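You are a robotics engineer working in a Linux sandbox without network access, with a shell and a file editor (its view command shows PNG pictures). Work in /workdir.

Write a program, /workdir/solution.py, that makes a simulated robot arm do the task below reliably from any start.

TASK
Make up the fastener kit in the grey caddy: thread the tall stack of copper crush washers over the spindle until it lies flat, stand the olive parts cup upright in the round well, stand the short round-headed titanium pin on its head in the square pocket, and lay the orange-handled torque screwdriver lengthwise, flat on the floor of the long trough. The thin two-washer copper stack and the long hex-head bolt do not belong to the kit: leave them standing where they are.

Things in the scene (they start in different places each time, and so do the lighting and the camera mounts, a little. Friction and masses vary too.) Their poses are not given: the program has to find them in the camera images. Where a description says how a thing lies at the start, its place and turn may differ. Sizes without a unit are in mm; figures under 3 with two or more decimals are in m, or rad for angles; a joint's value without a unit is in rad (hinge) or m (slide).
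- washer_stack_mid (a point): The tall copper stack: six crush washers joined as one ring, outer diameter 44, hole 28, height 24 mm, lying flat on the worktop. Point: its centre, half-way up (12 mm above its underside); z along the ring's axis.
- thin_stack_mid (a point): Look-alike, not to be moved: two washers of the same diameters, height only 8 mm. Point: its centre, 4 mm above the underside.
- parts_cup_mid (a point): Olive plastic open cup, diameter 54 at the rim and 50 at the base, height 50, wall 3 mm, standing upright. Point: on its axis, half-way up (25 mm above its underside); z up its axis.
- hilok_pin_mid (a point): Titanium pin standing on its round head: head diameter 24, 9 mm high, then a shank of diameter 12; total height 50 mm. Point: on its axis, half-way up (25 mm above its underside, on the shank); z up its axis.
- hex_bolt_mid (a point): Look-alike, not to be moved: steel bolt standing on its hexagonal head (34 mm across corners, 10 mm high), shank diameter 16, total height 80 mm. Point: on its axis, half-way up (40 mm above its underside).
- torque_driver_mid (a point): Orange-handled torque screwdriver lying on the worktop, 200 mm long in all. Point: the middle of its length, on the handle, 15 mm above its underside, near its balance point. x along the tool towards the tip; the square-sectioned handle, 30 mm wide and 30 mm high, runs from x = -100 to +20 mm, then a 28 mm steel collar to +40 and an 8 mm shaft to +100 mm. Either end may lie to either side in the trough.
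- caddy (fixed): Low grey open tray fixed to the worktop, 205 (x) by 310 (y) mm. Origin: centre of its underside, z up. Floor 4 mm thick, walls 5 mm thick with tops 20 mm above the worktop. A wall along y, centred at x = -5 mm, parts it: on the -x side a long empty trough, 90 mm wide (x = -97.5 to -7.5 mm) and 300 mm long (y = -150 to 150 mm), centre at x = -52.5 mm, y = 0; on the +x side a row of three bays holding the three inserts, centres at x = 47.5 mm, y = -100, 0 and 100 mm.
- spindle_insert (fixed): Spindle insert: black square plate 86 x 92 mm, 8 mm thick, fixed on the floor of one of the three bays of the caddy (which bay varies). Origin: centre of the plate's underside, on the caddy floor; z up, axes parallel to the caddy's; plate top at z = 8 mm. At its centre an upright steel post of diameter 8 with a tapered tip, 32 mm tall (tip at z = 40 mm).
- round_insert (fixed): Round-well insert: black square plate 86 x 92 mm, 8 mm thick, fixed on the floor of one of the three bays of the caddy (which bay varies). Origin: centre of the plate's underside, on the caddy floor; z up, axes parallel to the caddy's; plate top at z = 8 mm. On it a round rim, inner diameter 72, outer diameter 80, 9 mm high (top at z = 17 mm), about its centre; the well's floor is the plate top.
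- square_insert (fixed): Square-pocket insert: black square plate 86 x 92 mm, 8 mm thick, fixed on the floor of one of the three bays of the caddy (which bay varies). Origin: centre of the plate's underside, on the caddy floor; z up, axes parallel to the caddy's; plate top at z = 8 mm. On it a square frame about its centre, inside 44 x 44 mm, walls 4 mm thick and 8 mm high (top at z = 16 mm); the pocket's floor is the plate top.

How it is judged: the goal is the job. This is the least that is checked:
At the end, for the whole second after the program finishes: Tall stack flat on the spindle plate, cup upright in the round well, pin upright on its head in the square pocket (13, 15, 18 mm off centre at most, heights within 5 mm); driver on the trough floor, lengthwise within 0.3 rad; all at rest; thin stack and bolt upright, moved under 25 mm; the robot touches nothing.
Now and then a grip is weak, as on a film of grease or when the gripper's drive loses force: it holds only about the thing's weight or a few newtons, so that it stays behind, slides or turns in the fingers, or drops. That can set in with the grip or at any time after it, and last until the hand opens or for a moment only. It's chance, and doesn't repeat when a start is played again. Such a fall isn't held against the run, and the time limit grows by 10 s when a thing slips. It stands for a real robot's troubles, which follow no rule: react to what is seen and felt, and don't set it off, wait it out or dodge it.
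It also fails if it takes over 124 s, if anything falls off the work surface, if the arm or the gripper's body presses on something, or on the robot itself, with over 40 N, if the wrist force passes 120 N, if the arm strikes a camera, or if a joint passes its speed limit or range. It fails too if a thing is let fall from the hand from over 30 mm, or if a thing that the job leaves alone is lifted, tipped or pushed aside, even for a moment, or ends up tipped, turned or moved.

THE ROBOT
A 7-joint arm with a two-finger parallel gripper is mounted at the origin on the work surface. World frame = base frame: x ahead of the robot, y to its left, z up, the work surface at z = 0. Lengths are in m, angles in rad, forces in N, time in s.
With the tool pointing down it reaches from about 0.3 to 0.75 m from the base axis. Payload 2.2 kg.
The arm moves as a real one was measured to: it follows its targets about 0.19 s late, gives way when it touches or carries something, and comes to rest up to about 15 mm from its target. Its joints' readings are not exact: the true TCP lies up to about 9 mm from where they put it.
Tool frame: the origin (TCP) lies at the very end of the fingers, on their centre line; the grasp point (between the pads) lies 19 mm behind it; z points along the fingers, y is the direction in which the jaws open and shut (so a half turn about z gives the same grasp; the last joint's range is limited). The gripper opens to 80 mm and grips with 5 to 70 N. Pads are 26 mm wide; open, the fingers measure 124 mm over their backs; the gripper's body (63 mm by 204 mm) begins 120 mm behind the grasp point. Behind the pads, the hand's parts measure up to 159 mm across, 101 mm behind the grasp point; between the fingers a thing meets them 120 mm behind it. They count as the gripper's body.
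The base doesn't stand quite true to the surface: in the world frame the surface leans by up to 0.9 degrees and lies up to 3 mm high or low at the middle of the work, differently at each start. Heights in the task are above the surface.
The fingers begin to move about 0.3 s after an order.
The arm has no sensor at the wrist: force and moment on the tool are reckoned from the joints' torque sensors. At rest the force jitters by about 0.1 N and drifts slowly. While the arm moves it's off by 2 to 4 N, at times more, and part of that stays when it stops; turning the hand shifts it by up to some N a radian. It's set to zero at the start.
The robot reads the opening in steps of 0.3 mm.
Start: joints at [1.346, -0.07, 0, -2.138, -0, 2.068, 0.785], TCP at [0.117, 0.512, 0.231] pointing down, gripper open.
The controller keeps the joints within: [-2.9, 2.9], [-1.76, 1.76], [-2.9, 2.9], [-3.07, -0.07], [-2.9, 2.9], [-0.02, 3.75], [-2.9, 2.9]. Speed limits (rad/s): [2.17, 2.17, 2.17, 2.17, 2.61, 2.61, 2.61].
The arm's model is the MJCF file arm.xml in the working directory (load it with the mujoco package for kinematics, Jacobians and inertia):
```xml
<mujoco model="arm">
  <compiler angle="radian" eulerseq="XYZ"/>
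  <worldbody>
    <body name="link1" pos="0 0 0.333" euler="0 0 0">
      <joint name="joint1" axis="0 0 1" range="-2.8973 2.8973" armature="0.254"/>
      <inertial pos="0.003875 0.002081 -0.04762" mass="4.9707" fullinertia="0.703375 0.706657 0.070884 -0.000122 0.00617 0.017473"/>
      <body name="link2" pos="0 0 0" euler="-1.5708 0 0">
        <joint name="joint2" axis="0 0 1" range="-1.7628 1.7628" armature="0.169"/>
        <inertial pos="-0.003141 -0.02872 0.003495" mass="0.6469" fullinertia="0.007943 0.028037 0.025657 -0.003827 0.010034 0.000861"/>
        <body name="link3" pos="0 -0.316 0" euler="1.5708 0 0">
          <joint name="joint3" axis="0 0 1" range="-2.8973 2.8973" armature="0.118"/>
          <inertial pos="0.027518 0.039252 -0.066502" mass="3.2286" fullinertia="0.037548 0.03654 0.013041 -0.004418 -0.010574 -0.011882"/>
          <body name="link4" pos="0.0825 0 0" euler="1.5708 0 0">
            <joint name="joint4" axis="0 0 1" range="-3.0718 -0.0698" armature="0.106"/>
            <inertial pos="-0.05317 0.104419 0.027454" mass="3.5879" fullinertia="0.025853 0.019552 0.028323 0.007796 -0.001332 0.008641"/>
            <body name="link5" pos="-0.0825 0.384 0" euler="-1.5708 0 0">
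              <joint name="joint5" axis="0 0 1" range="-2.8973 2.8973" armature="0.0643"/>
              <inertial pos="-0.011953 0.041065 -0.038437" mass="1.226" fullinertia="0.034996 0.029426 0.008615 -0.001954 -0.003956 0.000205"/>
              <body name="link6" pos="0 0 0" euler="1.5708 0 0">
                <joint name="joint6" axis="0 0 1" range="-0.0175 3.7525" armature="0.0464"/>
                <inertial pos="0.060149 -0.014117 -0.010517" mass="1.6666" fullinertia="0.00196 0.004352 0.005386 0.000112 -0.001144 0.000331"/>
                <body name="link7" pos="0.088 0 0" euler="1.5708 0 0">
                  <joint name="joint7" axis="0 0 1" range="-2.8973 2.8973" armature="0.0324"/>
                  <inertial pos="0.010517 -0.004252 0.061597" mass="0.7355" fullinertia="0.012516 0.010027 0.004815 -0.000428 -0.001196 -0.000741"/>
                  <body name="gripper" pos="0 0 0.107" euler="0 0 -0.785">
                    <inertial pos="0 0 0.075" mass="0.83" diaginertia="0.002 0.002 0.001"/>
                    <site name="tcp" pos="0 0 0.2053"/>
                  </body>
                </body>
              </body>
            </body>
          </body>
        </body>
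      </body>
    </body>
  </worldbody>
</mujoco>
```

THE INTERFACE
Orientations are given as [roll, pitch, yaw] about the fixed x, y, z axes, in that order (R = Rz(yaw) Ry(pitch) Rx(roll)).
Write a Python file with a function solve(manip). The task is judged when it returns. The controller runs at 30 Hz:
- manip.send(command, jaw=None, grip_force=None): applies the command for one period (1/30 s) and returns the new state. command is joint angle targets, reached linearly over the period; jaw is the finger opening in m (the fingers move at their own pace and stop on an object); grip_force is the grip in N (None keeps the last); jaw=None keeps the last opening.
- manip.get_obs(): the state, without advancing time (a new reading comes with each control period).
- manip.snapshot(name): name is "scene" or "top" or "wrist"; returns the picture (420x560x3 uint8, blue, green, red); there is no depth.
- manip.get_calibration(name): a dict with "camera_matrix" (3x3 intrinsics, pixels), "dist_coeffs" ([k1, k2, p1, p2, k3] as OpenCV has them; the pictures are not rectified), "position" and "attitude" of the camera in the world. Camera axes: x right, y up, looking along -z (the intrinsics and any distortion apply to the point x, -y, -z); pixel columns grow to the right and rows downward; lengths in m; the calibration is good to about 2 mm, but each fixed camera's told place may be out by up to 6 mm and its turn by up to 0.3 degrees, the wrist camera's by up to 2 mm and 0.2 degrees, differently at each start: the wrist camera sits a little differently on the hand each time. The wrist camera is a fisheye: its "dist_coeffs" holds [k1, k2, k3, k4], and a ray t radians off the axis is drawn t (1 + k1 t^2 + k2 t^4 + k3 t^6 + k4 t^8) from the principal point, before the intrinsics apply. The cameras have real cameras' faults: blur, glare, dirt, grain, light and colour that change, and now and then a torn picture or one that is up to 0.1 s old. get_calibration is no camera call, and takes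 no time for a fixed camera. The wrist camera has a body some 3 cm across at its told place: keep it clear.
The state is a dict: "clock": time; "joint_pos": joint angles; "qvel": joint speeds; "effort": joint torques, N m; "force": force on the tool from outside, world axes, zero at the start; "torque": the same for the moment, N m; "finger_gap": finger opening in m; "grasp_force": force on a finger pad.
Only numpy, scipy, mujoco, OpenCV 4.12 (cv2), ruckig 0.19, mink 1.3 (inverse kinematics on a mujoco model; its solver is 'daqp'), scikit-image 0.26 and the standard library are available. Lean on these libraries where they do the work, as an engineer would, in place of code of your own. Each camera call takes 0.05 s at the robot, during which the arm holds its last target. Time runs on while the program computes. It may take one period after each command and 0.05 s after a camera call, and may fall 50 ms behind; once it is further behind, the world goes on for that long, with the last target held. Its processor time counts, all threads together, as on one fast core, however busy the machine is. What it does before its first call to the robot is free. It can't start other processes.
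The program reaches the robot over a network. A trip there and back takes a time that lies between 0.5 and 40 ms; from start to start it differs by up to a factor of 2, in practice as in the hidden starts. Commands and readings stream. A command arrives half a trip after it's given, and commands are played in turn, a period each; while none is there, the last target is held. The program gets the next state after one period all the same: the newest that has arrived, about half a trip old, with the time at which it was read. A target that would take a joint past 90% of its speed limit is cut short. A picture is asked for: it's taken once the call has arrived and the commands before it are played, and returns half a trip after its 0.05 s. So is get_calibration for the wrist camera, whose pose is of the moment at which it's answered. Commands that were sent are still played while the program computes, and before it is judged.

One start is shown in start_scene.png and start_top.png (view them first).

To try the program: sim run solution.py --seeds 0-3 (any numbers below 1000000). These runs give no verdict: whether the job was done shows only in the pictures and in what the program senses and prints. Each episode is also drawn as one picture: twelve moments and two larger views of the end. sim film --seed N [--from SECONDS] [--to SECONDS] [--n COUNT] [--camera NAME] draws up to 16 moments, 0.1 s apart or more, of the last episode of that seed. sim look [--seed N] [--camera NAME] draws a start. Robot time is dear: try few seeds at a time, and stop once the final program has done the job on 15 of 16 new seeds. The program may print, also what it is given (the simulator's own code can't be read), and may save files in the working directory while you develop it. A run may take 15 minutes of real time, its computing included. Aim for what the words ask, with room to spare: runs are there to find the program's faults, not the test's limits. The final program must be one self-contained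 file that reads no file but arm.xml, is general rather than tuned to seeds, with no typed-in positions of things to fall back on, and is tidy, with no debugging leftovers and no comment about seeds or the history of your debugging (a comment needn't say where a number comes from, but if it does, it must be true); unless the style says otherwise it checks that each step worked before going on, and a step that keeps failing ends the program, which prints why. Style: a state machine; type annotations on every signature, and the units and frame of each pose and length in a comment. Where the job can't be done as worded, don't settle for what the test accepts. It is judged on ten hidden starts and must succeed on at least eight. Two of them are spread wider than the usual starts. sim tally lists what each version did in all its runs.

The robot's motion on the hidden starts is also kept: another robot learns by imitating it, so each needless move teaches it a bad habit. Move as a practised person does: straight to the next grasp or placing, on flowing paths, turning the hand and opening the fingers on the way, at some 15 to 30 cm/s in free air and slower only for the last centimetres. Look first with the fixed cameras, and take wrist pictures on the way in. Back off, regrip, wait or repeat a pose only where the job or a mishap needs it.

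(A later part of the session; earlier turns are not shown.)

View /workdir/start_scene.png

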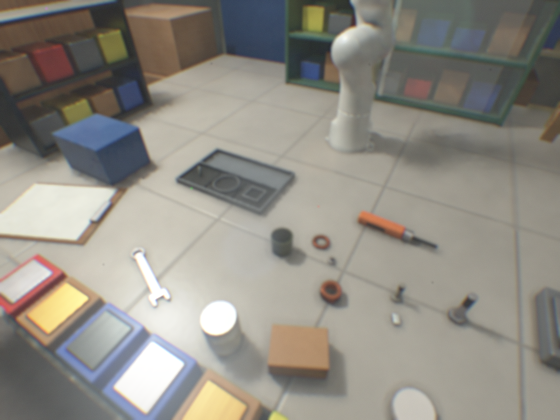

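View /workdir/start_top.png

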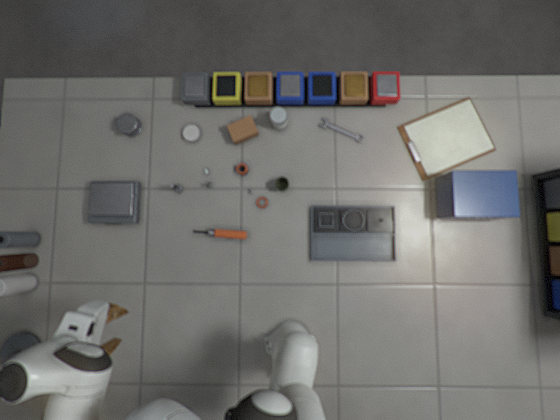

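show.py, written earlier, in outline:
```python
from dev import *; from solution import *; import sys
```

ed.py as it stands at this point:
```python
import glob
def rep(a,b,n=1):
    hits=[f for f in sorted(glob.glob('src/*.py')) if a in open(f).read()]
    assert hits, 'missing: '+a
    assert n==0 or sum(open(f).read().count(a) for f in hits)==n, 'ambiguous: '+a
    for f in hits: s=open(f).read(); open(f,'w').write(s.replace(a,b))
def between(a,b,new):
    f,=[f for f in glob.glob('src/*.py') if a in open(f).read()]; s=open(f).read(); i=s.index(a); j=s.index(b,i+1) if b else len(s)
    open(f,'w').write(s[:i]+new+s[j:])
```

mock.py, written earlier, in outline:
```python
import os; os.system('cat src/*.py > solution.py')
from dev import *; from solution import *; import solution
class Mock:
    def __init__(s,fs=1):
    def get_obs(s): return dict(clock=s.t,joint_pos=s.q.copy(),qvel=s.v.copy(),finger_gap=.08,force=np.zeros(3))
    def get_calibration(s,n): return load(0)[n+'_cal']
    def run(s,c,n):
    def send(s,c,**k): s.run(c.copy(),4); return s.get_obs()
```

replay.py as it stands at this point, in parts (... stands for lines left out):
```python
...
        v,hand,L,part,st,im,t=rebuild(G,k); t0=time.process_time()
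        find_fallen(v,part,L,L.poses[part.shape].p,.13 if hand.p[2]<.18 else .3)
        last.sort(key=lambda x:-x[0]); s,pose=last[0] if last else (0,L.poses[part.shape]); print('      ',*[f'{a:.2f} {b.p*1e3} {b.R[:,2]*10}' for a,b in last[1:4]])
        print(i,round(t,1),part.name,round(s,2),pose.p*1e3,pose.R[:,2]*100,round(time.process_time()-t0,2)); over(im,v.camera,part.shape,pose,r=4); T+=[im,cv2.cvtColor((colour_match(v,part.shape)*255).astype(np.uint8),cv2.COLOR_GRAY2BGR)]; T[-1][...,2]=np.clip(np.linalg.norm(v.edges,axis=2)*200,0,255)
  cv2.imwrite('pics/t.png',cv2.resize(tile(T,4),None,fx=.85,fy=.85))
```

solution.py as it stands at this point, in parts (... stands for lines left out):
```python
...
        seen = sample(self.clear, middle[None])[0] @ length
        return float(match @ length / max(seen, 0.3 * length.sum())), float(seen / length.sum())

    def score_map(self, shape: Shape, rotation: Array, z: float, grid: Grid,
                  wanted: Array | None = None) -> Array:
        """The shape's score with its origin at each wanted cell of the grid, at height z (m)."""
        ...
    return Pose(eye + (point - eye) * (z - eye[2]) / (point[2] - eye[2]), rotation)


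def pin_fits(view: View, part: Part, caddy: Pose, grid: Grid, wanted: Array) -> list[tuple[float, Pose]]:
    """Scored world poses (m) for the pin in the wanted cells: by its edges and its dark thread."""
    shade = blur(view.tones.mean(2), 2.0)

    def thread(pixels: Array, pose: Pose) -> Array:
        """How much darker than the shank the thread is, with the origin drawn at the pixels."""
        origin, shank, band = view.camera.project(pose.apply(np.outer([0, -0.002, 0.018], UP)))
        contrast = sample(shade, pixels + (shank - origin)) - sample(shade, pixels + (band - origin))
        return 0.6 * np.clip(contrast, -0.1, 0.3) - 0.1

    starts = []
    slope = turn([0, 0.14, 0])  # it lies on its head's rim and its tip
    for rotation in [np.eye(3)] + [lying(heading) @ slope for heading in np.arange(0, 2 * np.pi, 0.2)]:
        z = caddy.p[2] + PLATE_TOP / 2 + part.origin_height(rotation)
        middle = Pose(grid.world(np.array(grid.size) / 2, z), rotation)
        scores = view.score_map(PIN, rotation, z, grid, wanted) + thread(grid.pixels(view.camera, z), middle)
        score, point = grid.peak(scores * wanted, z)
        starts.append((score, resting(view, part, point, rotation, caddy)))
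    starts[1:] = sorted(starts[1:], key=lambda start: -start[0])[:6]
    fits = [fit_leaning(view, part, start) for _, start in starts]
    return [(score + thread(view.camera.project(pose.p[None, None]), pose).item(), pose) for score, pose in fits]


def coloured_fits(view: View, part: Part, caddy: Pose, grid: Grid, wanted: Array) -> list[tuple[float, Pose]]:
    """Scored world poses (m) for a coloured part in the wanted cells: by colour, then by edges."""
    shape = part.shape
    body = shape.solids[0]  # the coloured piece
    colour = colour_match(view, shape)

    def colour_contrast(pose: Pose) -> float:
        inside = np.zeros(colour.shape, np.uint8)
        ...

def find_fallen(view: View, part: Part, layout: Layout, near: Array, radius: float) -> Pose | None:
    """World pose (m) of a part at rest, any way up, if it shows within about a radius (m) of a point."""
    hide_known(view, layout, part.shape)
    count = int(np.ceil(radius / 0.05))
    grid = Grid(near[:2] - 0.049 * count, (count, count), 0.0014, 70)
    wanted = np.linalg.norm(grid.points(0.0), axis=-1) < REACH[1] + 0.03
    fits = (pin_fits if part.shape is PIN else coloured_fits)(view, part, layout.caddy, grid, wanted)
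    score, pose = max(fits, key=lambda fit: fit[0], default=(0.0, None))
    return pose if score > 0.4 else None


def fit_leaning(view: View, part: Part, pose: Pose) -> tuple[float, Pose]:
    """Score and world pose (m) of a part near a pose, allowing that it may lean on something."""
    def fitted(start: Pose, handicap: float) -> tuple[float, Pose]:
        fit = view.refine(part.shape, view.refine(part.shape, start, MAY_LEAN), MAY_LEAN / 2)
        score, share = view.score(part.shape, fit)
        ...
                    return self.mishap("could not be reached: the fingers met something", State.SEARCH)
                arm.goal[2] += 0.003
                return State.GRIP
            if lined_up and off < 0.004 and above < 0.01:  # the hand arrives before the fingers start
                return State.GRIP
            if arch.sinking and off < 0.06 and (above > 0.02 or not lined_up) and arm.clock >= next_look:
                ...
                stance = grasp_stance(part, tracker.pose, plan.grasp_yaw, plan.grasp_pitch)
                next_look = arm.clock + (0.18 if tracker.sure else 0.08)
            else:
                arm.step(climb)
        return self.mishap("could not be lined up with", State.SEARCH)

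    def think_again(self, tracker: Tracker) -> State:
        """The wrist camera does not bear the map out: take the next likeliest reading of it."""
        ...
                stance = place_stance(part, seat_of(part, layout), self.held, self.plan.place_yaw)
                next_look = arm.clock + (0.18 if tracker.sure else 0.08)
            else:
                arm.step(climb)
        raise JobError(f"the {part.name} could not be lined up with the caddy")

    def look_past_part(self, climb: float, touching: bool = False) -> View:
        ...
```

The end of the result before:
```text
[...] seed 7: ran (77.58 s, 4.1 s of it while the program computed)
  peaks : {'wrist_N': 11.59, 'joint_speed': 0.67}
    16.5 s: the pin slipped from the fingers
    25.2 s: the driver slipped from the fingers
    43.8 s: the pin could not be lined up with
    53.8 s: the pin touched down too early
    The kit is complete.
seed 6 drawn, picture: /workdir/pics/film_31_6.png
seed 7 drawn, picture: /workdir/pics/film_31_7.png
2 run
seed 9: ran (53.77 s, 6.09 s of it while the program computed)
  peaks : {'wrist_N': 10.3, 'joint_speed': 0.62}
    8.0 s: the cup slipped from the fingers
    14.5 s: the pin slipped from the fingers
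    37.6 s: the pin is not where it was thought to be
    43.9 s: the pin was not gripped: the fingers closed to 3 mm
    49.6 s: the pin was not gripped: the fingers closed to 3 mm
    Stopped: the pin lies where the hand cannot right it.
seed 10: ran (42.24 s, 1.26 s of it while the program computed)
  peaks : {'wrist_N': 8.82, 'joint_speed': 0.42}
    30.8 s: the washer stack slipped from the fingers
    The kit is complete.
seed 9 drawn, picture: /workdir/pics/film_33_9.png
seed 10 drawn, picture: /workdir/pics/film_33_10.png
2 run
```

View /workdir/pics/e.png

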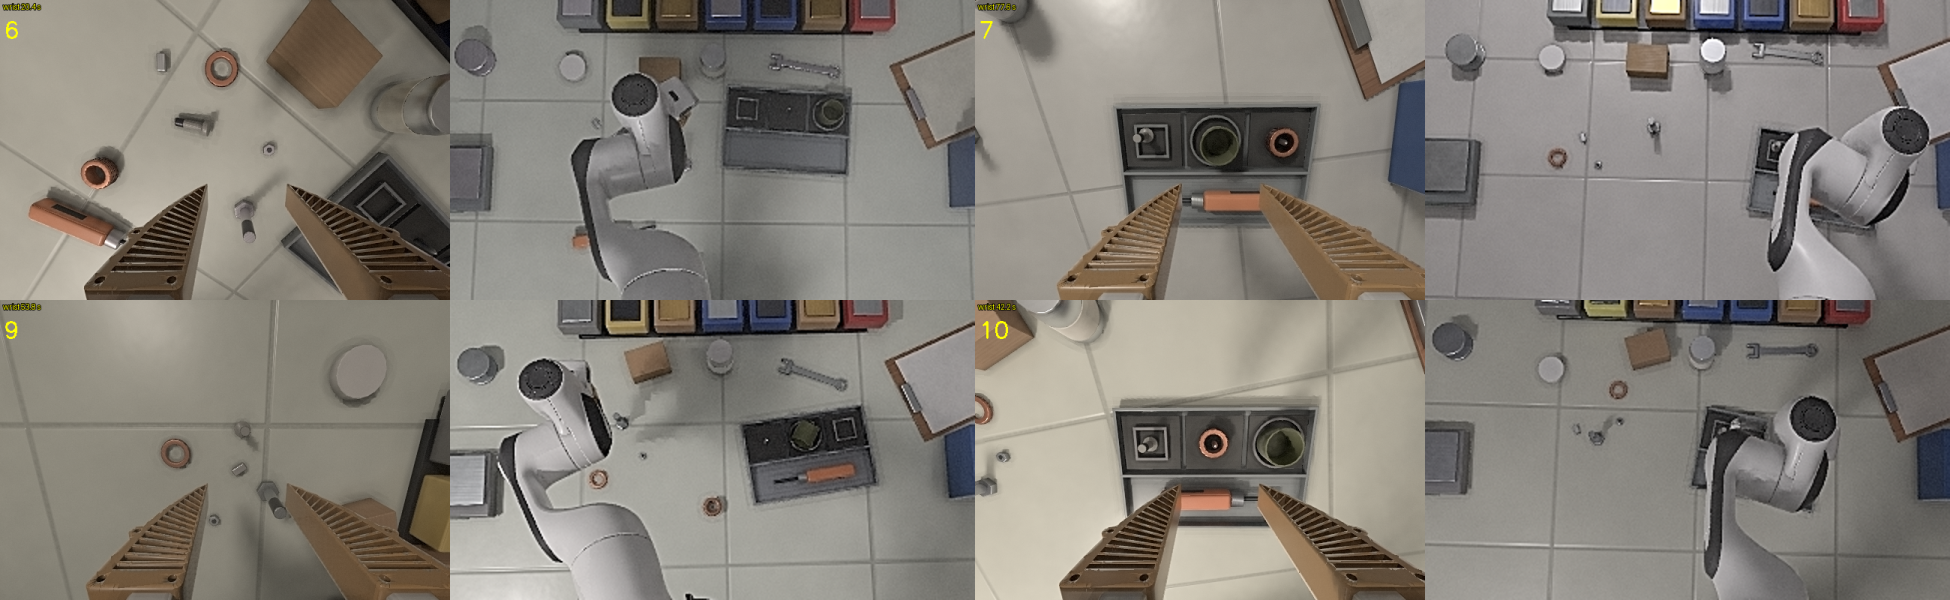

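```bash
cd /workdir; for s in 6 7 9 10; do cp data/r$s.pkl data/rg$s.pkl; done; python - <<'E'
s=open('replay.py').read()
a=s.index("T+=[im,cv2.cvt"); b=s.index("\n",a)
s=s[:a]+"T+=[im,cv2.resize(crop(p[1],v.camera.project(pose.p),70,4)[70:490],(560,420))]"+s[b:]
open('replay.py','w').write(s)
E
python show.py g7 33.5 55 | grep -v "0.00 0.00" | awk 'NR<16||NR>52'; cp pics/t.png pics/t7.png; cp pics/p.png pics/p7.png; python replay.py g6 g7 g9; python - <<'E'
from show import *
G=loadr('g9')
for s in G['steps']:
    o=s[2]
    if 13.5<o['clock']<14.6: print(round(o['clock'],2),fk(o['joint_pos'])[0]*1e3,round(o['finger_gap']*1e3,1),round(o['grasp_force'],1),o['force'])
E
```

View /workdir/pics/t.png

View /workdir/pics/p7.png

```text
33.6:choose 33.8:reach 43.8:search 46.4:choose 46.6:reach 48.6:grip 49.2:carry 53.7:snag 53.8:carry
33.63 check driver [ 456.  -256.8   12.3] sc 0.75 0.99 tool [ 4.5 -3.6 12.6] [100.    0.2   0.1]
35.64 reach pin [ 556.4 -127.5   19. ] sc 0.67 0.94 tool [  4.8 -25.3  82.3] [-96.  -20.  -19.5]
35.84 reach pin [ 559.3 -125.    18.8] sc 0.70 0.87 tool [ -7.2 -15.4  79.7] [-97.1  -6.  -23.2]
36.14 reach pin [ 557.5 -125.8   21.3] sc 0.69 0.94 tool [-7.1 -8.  42.5] [-96.6   2.5 -25.8]
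37.71 reach pin [ 557.8 -123.9   20.2] sc 0.73 1.00 tool [ 0.1  3.3 -2.7] [-95.8  -1.2 -28.5]
45.24 search driver [ 451.  -256.5   17.5] sc 0.74 0.55 tool [-37.2 140.8  84.7] [ -5.5 -99.8   0.2]
45.24 search cup [ 551.7 -272.2   40.5] sc 0.72 1.00 tool [ 64.8 136.1  61.9] [  -0.3   -0.7 -100. ]
45.24 search stack [504.6  51.8   5. ] sc 0.74 1.00 tool [ -46.  -172.1   96.3] [   0.8    0.  -100. ]
45.24 search bolt [625.6 140.9  38.2] sc 0.45 0.48 tool [  54.9 -283.4   63.1] [   0.3    0.3 -100. ]
45.24 search caddy [ 507.6 -262.1    4.8] sc 0.73 0.76 -0.142
45.24 search pin [ 574.4 -127.6   13.1] sc 0.54 0.90 tool [ 58.2 -10.1  89. ] [ 5.2 99.8  3. ]
47.70 reach pin [ 557.3 -124.1   16. ] sc 0.46 1.00 tool [-16.8  -5.8  86.4] [-93.3   1.  -35.9]
47.90 reach pin [ 558.5 -123.4   15.3] sc 0.50 1.00 tool [-27.3   0.5  80.2] [-90.2  -1.7 -43.1]
48.20 reach pin [ 558.  -123.    15.7] sc 0.49 1.00 tool [-29.1   3.   54.8] [-88.3  -3.9 -46.8]
       0.36 [618.3 231.6  16.7] [-5.5  8.4  0.4] 0.32 [618.5 231.3  20.5] [-5.4  8.4  0.5] 0.24 [728.4 208.8  13.6] [ 9.9  0.8 -0.6]
g6 17.9 pin 0.46 [725.1 198.3  19. ] [97.9 -1.1 20.2] 2.37
       0.81 [ 556.3 -131.6   20.1] [-9.8  2.2  0.1] 0.79 [ 556.4 -131.3   25.5] [-9.8  2.1  0.1] 0.58 [ 576.2 -129.4   16.4] [-1.3 -9.9 -0.2]
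g7 18.1 pin 0.82 [ 556.2 -131.6   19.3] [-97.7  21.5   0.5] 2.25
       0.50 [401.3  24.   12.4] [ 6.9  7.2 -0.2] 0.47 [404.5  20.3  12.8] [ 7.7  6.4 -0.2] 0.39 [359.2 -17.3  17.8] [-7.3 -6.7 -1.4]
g7 26.7 driver 0.75 [402.3  23.1  13.9] [74.  67.2  4. ] 0.8
       0.75 [ 554.9 -129.4   20.4] [-9.8  2.1  0.3] 0.62 [ 574.4 -127.6   13.1] [-1.5 -9.9 -0.3] 0.43 [ 517.3 -207.6   22.5] [ 9.4 -1.6 -2.9]
g7 45.2 pin 0.75 [ 554.8 -129.5   19.5] [-97.6  21.5   2.6] 2.18
       0.47 [ 592.6 -287.4   57.8] [-7.3  6.5 -1.9] 0.34 [ 585.4 -276.9   62.7] [ 7.  -7.1 -0.6] 0.24 [ 590.5 -285.4   58.1] [-7.1  7.  -0.9]
g9 9.4 cup 0.58 [ 575.5 -271.    56.2] [ 70.8 -70.5  -3.6] 0.46
       0.50 [615.1 335.2  11.3] [  0.1 -10.    1. ] 0.49 [630.9 323.8  10.2] [-9.6  0.2 -2.8] 0.36 [597.  341.   27.1] [-0.3  0.2 10. ]
g9 15.6 pin 0.51 [615.1 335.3  12.2] [ -0.8 -99.5   9.7] 1.43
       0.36 [630.5 326.   13.6] [-9.8  0.1 -2. ] 0.34 [631.1 334.3  10.6] [-9.8  0.1 -1.9] 0.33 [591.7 342.5  27.7] [-0.3  0.2 10. ]
g9 39.6 pin 0.52 [611.4 335.1  11.1] [ -1.5 -99.9   4.9] 1.44
       0.51 [611.8 334.8   6.7] [ -0.3 -10.    0.3] 0.50 [631.6 316.3  12.3] [-9.9  0.2 -1.3] 0.49 [631.6 316.5  12.6] [-9.9  0.1 -1.3]
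g9 46.1 pin 0.52 [611.8 334.7   6.5] [ -1.8 -99.9   3.1] 1.41
       0.44 [630.3 346.7  13.6] [-9.8  0.6 -2. ] 0.39 [616.7 350.6  23.5] [-0.   0.2 10. ] 0.37 [539.3 336.3  23.8] [ -0.3 -10.    0.2]
g9 51.4 pin 0.49 [744.9 374.6  12.2] [ 2.3 99.9 -4.5] 1.41
13.51 [593.8 336.2  16.3] 36.0 0.0 [-1.  -0.8 -1. ]
13.54 [593.8 336.3  15.6] 36.0 0.0 [-1.1 -0.9 -0.8]
13.57 [593.7 336.3  15.3] 36.0 0.0 [-1.1 -0.8 -1.2]
13.61 [593.6 336.5  15.2] 36.0 0.0 [-1.1 -1.  -0.9]
13.64 [593.5 336.6  15.3] 35.6 0.0 [-1.  -0.9 -0.6]
13.68 [593.4 336.8  15.2] 33.7 0.0 [-0.8 -1.  -1.3]
13.71 [593.3 337.   15.1] 31.4 0.0 [-0.8 -1.2 -1.5]
13.74 [593.1 337.2  15. ] 28.4 0.0 [-0.7 -1.5 -1.6]
13.78 [592.9 337.4  14.9] 25.2 0.0 [-0.6 -1.4 -1.3]
13.81 [592.8 337.5  14.8] 21.9 0.0 [-0.5 -1.5 -1.3]
13.84 [592.6 337.6  14.6] 18.6 0.0 [-0.5 -1.6 -1.4]
13.88 [592.5 337.8  14.6] 15.4 0.0 [-0.4 -1.5 -1.7]
13.91 [592.5 337.9  14.5] 12.1 0.1 [-0.3 -1.5 -1.7]
13.94 [592.4 337.9  14.5] 9.2 30.6 [-0.1 -1.5 -1.3]
13.97 [592.4 338.   14.5] 9.2 30.0 [-0.2 -1.6 -1. ]
14.01 [592.4 338.   14.5] 9.2 30.0 [-0.4 -1.8 -1.4]
14.04 [592.4 338.   14.5] 9.2 30.0 [-0.3 -1.7 -1.2]
14.07 [592.5 338.   14.5] 9.2 30.0 [-0.4 -1.9 -1.1]
14.11 [592.5 338.   14.6] 8.2 30.7 [-0.5 -1.7 -2.2]
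14.14 [592.7 338.2  14.8] 9.8 9.2 [-0.8 -1.7 -2.3]
14.18 [593.2 338.5  15.4] 10.8 4.0 [-0.8 -1.4 -3.8]
14.21 [593.8 338.8  16.6] 10.8 3.2 [-0.3 -1.2 -5.3]
14.24 [594.  338.9  18.8] 10.8 3.1 [-0.4 -0.7 -5.6]
14.28 [594.2 339.1  22.1] 10.8 3.0 [ 0.2 -0.4 -6. ]
14.31 [594.4 339.2  26.3] 10.5 3.0 [ 0.9 -0.2 -6.3]
14.34 [594.6 339.4  31.5] 10.5 3.0 [ 1.1 -0.2 -6.5]
14.38 [594.8 339.5  37.5] 10.1 3.0 [ 1.  -0.5 -5.2]
14.41 [594.9 339.6  43.9] 9.5 3.0 [ 1.  -1.4 -4.1]
14.44 [595.1 339.7  50.6] 7.2 0.8 [ 0.5 -1.5 -3.5]
14.47 [595.3 339.8  57.6] 3.6 0.0 [ 0.2 -1.2 -3.9]
14.51 [595.4 339.8  64.6] 1.6 0.0 [-0.1 -0.5 -2.7]
14.54 [595.5 339.4  71.5] 1.0 0.0 [-0.3  1.  -2.3]
14.57 [595.5 338.5  78.3] 0.3 0.0 [-0.2  2.2 -2.6]
```

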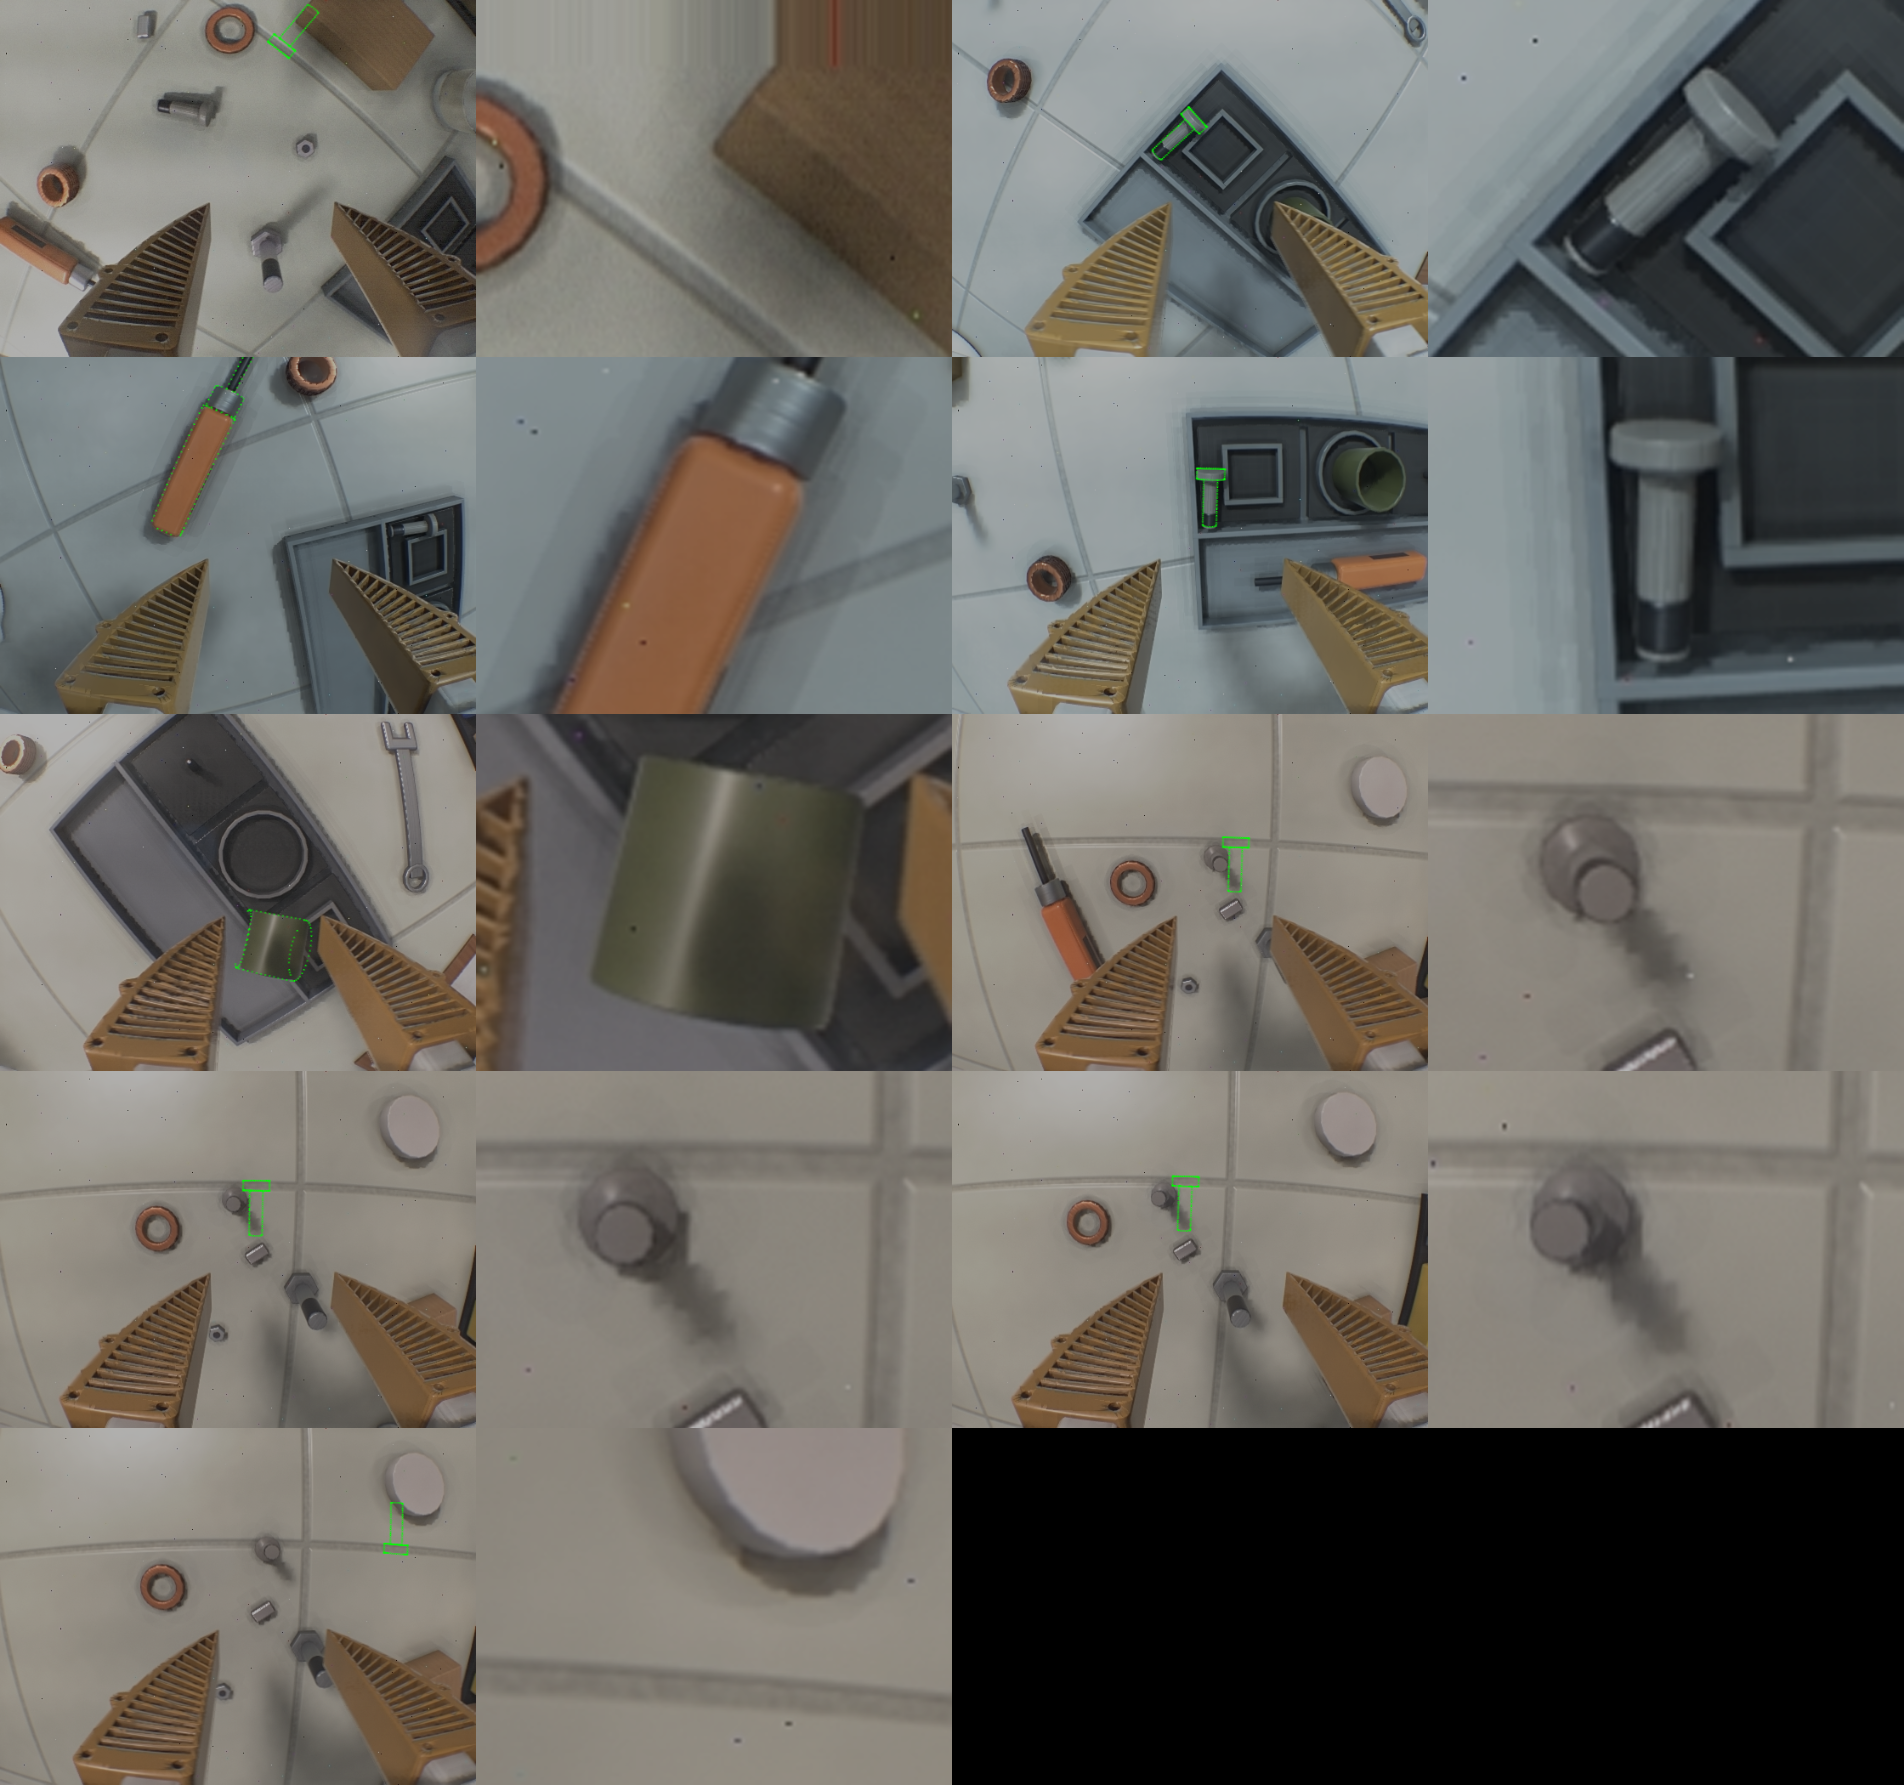

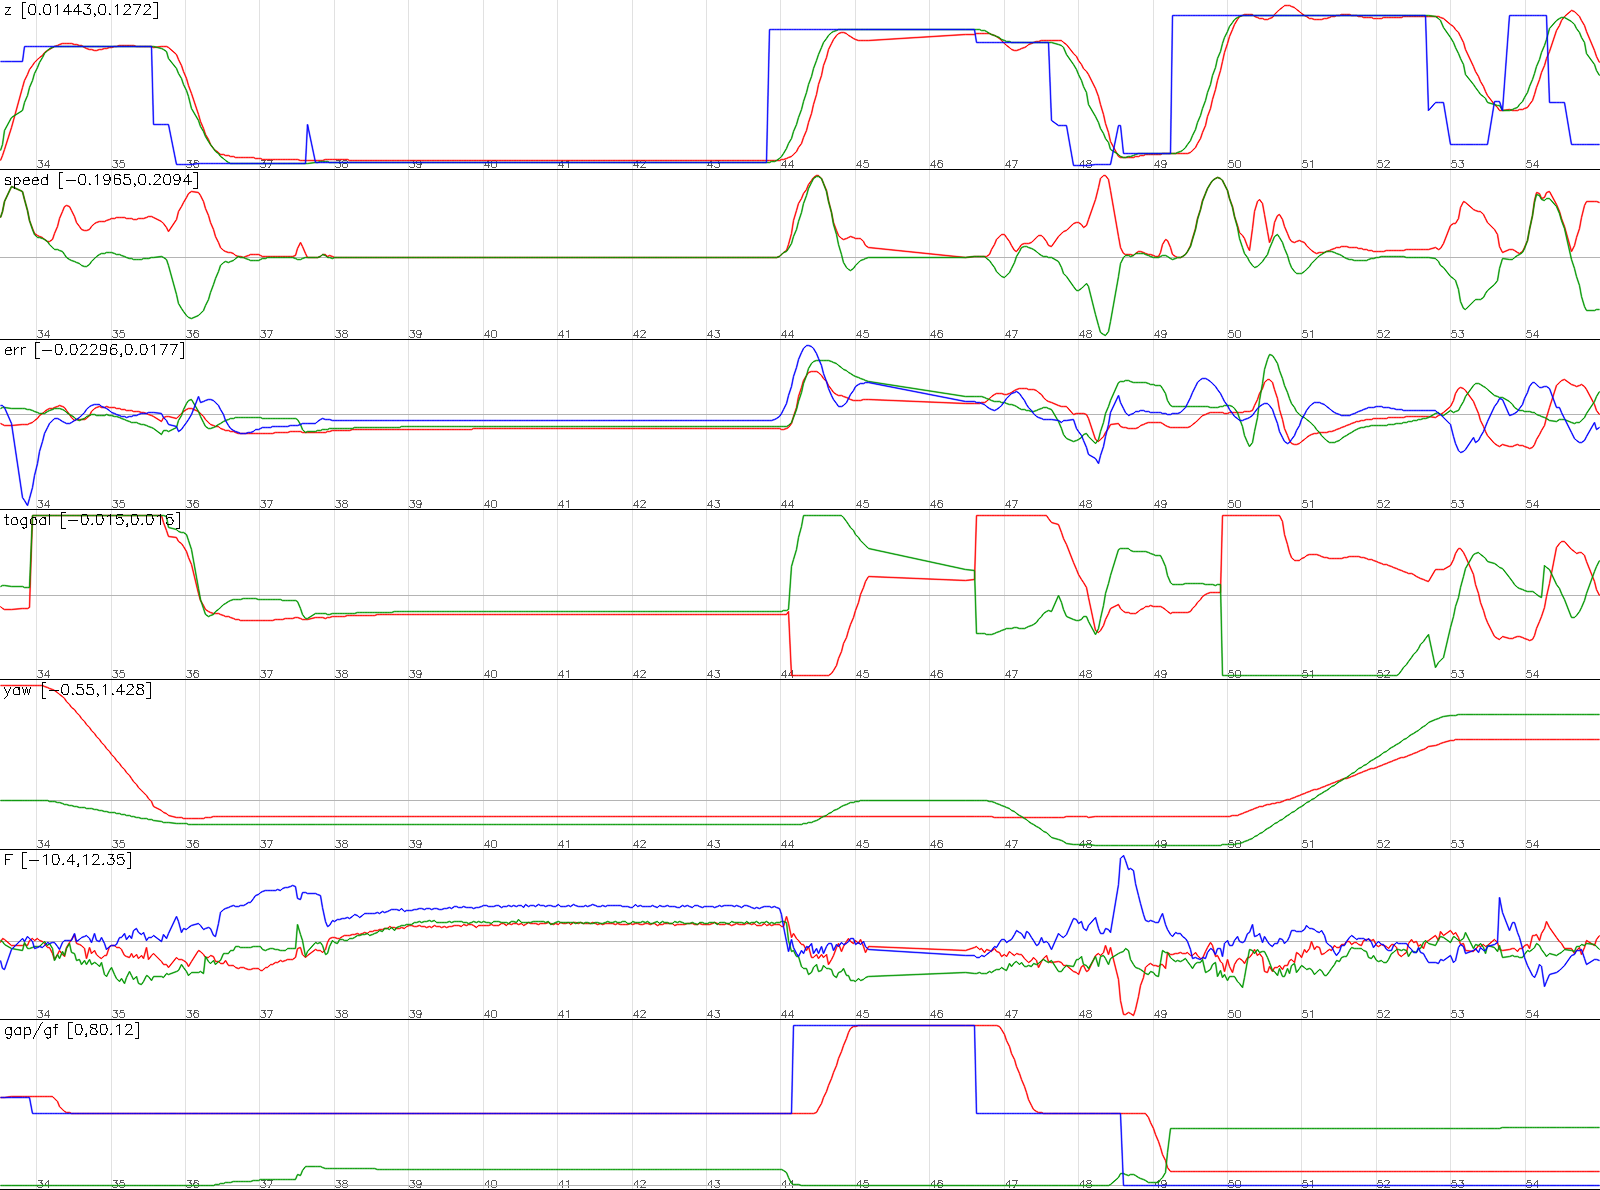

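```bash
cd /workdir; python - <<'E'
from ed import *
rep("    def score_map(self",'''    def even_score(self, shape: Shape, pose: Pose) -> float:
        """Like the score, but low unless edges of both directions show: one line will not do."""
        middle, normal, length = self.draw(shape.visible_edges(pose, self.camera.pose.p), pose)
        directions = doubled(normal)
        match = (sample(self.edges, middle[None])[0] * directions).sum(1)
        seen = np.maximum(sample(self.clear, middle[None])[0], 0.5) * length
        axis = doubled(self.draw(np.array([[-0.01 * UP], [0.01 * UP]]), pose)[1])[0]
        along = directions @ axis > 0
        return float(np.sqrt(np.prod([max(match[some] @ length[some], 0) / (seen[some].sum() + 1e-9)
                                      for some in (along, ~along)])))

    def score_map(self''')
between("def pin_fits","def coloured_fits",'''def pin_fits(view: View, part: Part, caddy: Pose, grid: Grid, wanted: Array) -> list[tuple[float, Pose]]:
    """Scored world poses (m) for the pin in the wanted cells: by its edges and its dark thread."""
    shade = blur(view.tones.mean(2), 1.5)
    coloured = blur(colour_match(view, STACK), 3.0)

    def thread(pixels: Array, pose: Pose) -> Array:
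        """Credit for a grey thread darker than the shank, with the origin drawn at the pixels."""
        if pose.R[2, 2] > 0.7:  # seen end on, it does not show
            return np.zeros(pixels.shape[:2])
        origin, *places = view.camera.project(pose.apply(np.outer([0, -0.008, 0.009, 0.018], UP)))
        neck, shank, band = (pixels + (place - origin) for place in places)
        contrast = np.minimum(sample(shade, neck), sample(shade, shank)) - sample(shade, band)
        return 0.8 * np.clip(contrast, -0.1, 0.35) - 0.15 - 0.25 * sample(coloured, band)

    starts = []
    slope = turn([0, 0.14, 0])  # it lies on its head's rim and its tip
    for rotation in [np.eye(3)] + [lying(heading) @ slope for heading in np.arange(0, 2 * np.pi, 0.2)]:
        z = caddy.p[2] + PLATE_TOP / 2 + part.origin_height(rotation)
        middle = Pose(grid.world(np.array(grid.size) / 2, z), rotation)
        scores = view.score_map(PIN, rotation, z, grid, wanted) + thread(grid.pixels(view.camera, z), middle)
        for cell in peak_local_max(scores * wanted, 10, 0.15, num_peaks=3):
            pose = resting(view, part, grid.world(cell, z), rotation, caddy)
            starts.append((scores[tuple(cell)] + view.even_score(PIN, pose), pose))
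    poses = [fit_leaning(view, part, start)[1] for _, start in sorted(starts, key=lambda start: -start[0])[:8]]
    return [(view.even_score(PIN, pose) + thread(view.camera.project(pose.p[None, None]), pose).item(), pose)
            for pose in poses]


''')
between("    hide_known(view, layout, part.shape)\n    count","def fit_leaning",'''    hide_known(view, layout, part.shape)
    finder = pin_fits if part.shape is PIN else coloured_fits
    for count, good in ((1, 0.5), (int(np.ceil(radius / 0.05)), 0.38)):
        grid = Grid(near[:2] - 0.049 * count, (count, count), 0.0014, 70)
        fits = finder(view, part, layout.caddy, grid, np.linalg.norm(grid.points(0.0), axis=-1) < REACH[1] + 0.03)
        score, pose = max(fits, key=lambda fit: fit[0] - 0.5 * flat_distance(fit[1].p, near), default=(0.0, None))
        if score > good:
            return pose
    return None


''')
rep("if lined_up and off < 0.004 and above < 0.01:  # the hand arrives before the fingers start","if lined_up and above < (0.012 if off < 0.004 else 0.004):  # it arrives before the fingers start")
rep('''            else:
                arm.step(climb)
        return self.mishap("could not be lined''','''            else:
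                arm.step(climb, touching=arm.reading["grasp_force"] > 0.3)
        return self.mishap("could not be lined''')
E
python replay.py f6 f7 g6 g7 g9; sim film --seed 7 --from 48 --to 58 --n 12 --camera scene
cat > t8.py <<'E'
from mock import *; import time
a=Arm(Mock(),Kinematics()); rng=np.random.default_rng(0)
for i in range(0,18,3):
  d=load(i); L=survey(*[FixedView(d[c],Camera.from_calibration(d[c+'_cal'])) for c in ('top','scene')])
  for part in KIT[:3]:
    p0=L.poses[part.shape]; p=p0.p+(seat_of(part,L).p-p0.p)*.2; p[2]=part.lying_height; o=[]
    st=np.array([*p[:2],.11,heading_of(p)+.4,0])
    for s in np.linspace(a.stance,st,20): a.joints=a.command=a.kinematics.inverse(hand_pose(s),a.command)
    a.stance=st; t=time.process_time()
    for h in np.arange(8)*np.pi/4:
        L.poses[part.shape]=Pose(p,lying(h+heading_of(p)))
        try: q=plan_part(part,L,a); o.append(f'{q.grasp_pitch:+.2f}/{q.cost:4.1f}')
        except JobError: o.append('    X     ')
    L.poses[part.shape]=p0; print(i,part.name[-3:],round(np.hypot(*p[:2]),2),*o,round((time.process_time()-t)/8,2))
E
python t8.py
```

```text
       0.36 [634.9 112.5  20.7] [-4.7 -8.  -3.7] 0.35 [610.9 235.1  15.7] [-4.3  8.7 -2.3] 0.32 [602.7 234.3  15.1] [-0.2  9.9 -1. ]
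f6 17.2 pin 0.4 [645.4 131.2  32.4] [-0.8 45.3 89.1] 2.64
       0.67 [ 563.1 -120.4   19.4] [ 4.1  9.1 -0.8] 0.37 [ 588.  -111.4   16.8] [-9.1  4.   1.2] 0.36 [ 558.2 -132.1   22.8] [-3.7 -9.2  1. ]
f7 17.9 pin 0.68 [ 562.9 -120.7   18.3] [41.4 90.7 -8. ] 0.68
       0.65 [367.9 -41.4  16.8] [-6.  -8.  -0.2] 0.60 [367.2 -41.2  16.7] [-6. -8.  0.] 0.53 [410.6  24.2  18.7] [5.6 8.3 0.3]
f7 26.8 driver 0.86 [414.3  21.8  15. ] [60.  80.   1.5] 0.72
       0.34 [721.5 232.9  19.4] [-1.6  9.9  0.3] 0.27 [618.5 231.3  20.5] [-5.4  8.4  0.5] 0.26 [757.2 191.7  17.7] [ 9.1 -0.2 -4.1]
g6 17.9 pin 0.41 [646.2 126.   33.7] [-1.7 23.6 97.2] 2.84
       0.78 [ 556.3 -131.6   20.1] [-9.8  2.2  0.1] 0.77 [ 556.4 -131.3   25.5] [-9.8  2.1  0.1] 0.30 [ 576.3 -129.3   17.6] [-1.6 -9.9 -0.2]
g7 18.1 pin 0.79 [ 556.2 -131.6   19.3] [-97.7  21.5   0.5] 0.47
       0.49 [404.   20.9  12.2] [ 7.7  6.4 -0.4] 0.49 [401.3  23.8  12.2] [ 6.9  7.3 -0.3] 0.39 [345.6 -23.2  23.1] [-7.5 -5.7 -3.4]
g7 26.7 driver 0.76 [402.4  23.1  13.5] [73.9 67.2  3.6] 0.56
       0.75 [ 554.9 -129.4   20.4] [-9.8  2.1  0.3] 0.73 [ 554.9 -129.1   25.6] [-9.7  2.3  0.1] 0.69 [ 554.4 -128.6   31. ] [-9.7  1.9  1.4]
g7 45.2 pin 0.75 [ 554.8 -129.5   19.5] [-97.6  21.5   2.6] 0.47
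       0.58 [ 575.7 -271.1   56.3] [ 7.1 -7.  -0.3] 0.29 [ 553.5 -254.2   45.8] [ 6.9 -7.1  1. ] 0.23 [ 566.1 -263.3   50.3] [ 6.4  7.  -3. ]
g9 9.4 cup 0.72 [ 577.3 -275.    53.5] [-74.6  65.7 -11. ] 0.39
       0.35 [615.1 335.2  11.3] [  0.1 -10.    1. ] 0.29 [570.7 214.1  37.6] [0.1 4.  9.2] 0.28 [630.2 366.   13. ] [-9.6 -0.1 -2.7]
g9 15.6 pin 0.47 [597.  341.   27.1] [-2.5  2.2 99.9] 2.04
       0.30 [611.4 335.1  11.1] [ -0.2 -10.    0.5] 0.17 [633.5 197.8  30.8] [-0.5  0.1 10. ] 0.11 [625.7 273.9  16.3] [ 6.  -7.8 -1.8]
g9 39.6 pin 0.43 [591.7 342.5  27.7] [-3.4  1.9 99.9] 2.16
       0.29 [611.8 334.7   5.9] [ -0.2 -10.    0.3] 0.28 [611.8 334.8   7. ] [ -0.3 -10.    0.3] 0.27 [676.  225.6  19.7] [-8.4  5.2  1.5]
g9 46.1 pin 0.5 [592.8 342.9  32.8] [-3.6  4.1 99.8] 2.62
       0.26 [633.4 280.7  16.8] [ 8.5 -5.3 -0.5] 0.23 [639.5 348.4  34.2] [-0.3  0.3 10. ] 0.16 [633.  200.5  30.4] [-0.6  0.7 10. ]
g9 51.4 pin 0.48 [616.7 350.6  23.5] [ -0.4   1.5 100. ] 2.54
picture: /workdir/pics/part_0_7.png
0 ack 0.52 +0.55/13.5 +0.80/14.8 +0.80/19.9 +0.80/13.3 -0.55/13.2 -0.80/14.5 -0.80/19.9 +0.55/14.3 0.14
0 cup 0.68 +0.30/15.0 +0.30/ 7.8 +0.30/ 6.7 -0.30/ 9.8 -0.55/12.2 -0.30/ 8.3 -0.30/ 6.7 +0.30/11.0 0.17
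0 pin 0.64 +0.30/ 4.2 +0.55/ 2.9 +0.80/ 4.8 +0.80/ 4.7 +0.30/10.4 -0.80/ 5.1 -0.55/ 6.7 +0.55/ 5.0 0.19
3 ack 0.68 +0.30/16.0 +0.30/21.2 +0.80/26.7 +0.80/26.3 -0.55/15.6 -0.80/19.1 -0.80/27.4 -0.55/28.5 0.19
3 cup 0.58 +0.30/11.3 +0.30/10.1 +0.30/10.2 -0.30/12.1 -0.30/12.4 -0.80/10.8 -0.80/10.3 +0.30/11.6 0.22
3 pin 0.67 +0.30/ 2.4 +0.30/ 3.0 +0.80/ 1.8 -0.55/ 2.3 -0.30/ 2.1 -0.55/ 2.9 -0.80/ 1.3 +0.30/ 2.3 0.19
6 ack 0.54 +0.55/13.3 +0.80/12.6 +0.80/12.3 +0.80/13.2 -0.30/14.7 -0.55/14.1 -0.55/13.7 +0.55/14.8 0.18
6 cup 0.63 +0.30/ 6.0 +0.30/ 5.0 +0.80/ 8.1 -0.30/ 9.7 -0.30/ 8.4 -0.30/ 9.6 -0.80/ 8.5 +0.30/ 9.0 0.23
6 pin 0.65 +0.30/12.3 +0.55/ 2.2 +0.80/ 0.8 +0.80/ 3.1 -0.30/16.9 -0.80/13.8 -0.30/12.3 +0.55/16.2 0.23
9 ack 0.47 +0.30/14.8 +0.80/12.4 +0.30/15.3 +0.80/14.3 -0.30/14.5 -0.80/12.7 -0.80/12.9 -0.80/13.6 0.15
9 cup 0.55 +0.80/ 6.5 +0.30/ 8.3 +0.80/ 7.5 -0.30/ 9.3 -0.30/ 7.4 -0.80/ 7.4 -0.80/ 7.2 +0.80/ 8.5 0.16
9 pin 0.64 +0.30/ 2.2 +0.30/ 3.4 +0.80/ 3.3 +0.80/ 4.7 -0.30/ 5.2 -0.80/ 3.9 -0.80/ 3.2 +0.55/ 5.1 0.22
12 ack 0.65 +0.30/20.7 +0.55/18.1 +0.55/23.5 -0.55/19.2 -0.55/20.0 -0.80/15.9 -0.80/21.5 -0.55/16.4 0.23
12 cup 0.55 +0.30/10.1 +0.55/11.8 +0.80/10.3 +0.80/ 7.3 -0.30/ 8.8 -0.80/12.7 +0.30/17.3 +0.30/ 7.1 0.18
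12 pin 0.65 +0.30/22.1 +0.55/15.4 +0.80/ 7.4 +0.80/10.2 -0.30/20.6 -0.80/15.9 -0.80/17.4 +0.55/21.1 0.18
15 ack 0.59 +0.55/27.8 +0.80/19.8 +0.80/16.9 +0.80/27.4 -0.30/29.1 -0.80/19.6 -0.55/16.6 +0.80/26.7 0.16
15 cup 0.53 +0.55/ 5.7 +0.80/ 5.7 +0.80/ 5.9 +0.80/ 6.6 -0.30/ 6.4 -0.80/ 4.6 -0.80/ 5.2 +0.30/ 6.1 0.19
15 pin 0.58 +0.55/ 0.9 +0.55/ 1.4 +0.80/-0.0 +0.80/ 1.0 -0.30/ 3.4 -0.80/ 0.3 -0.80/ 1.0 +0.55/ 2.2 0.13
```

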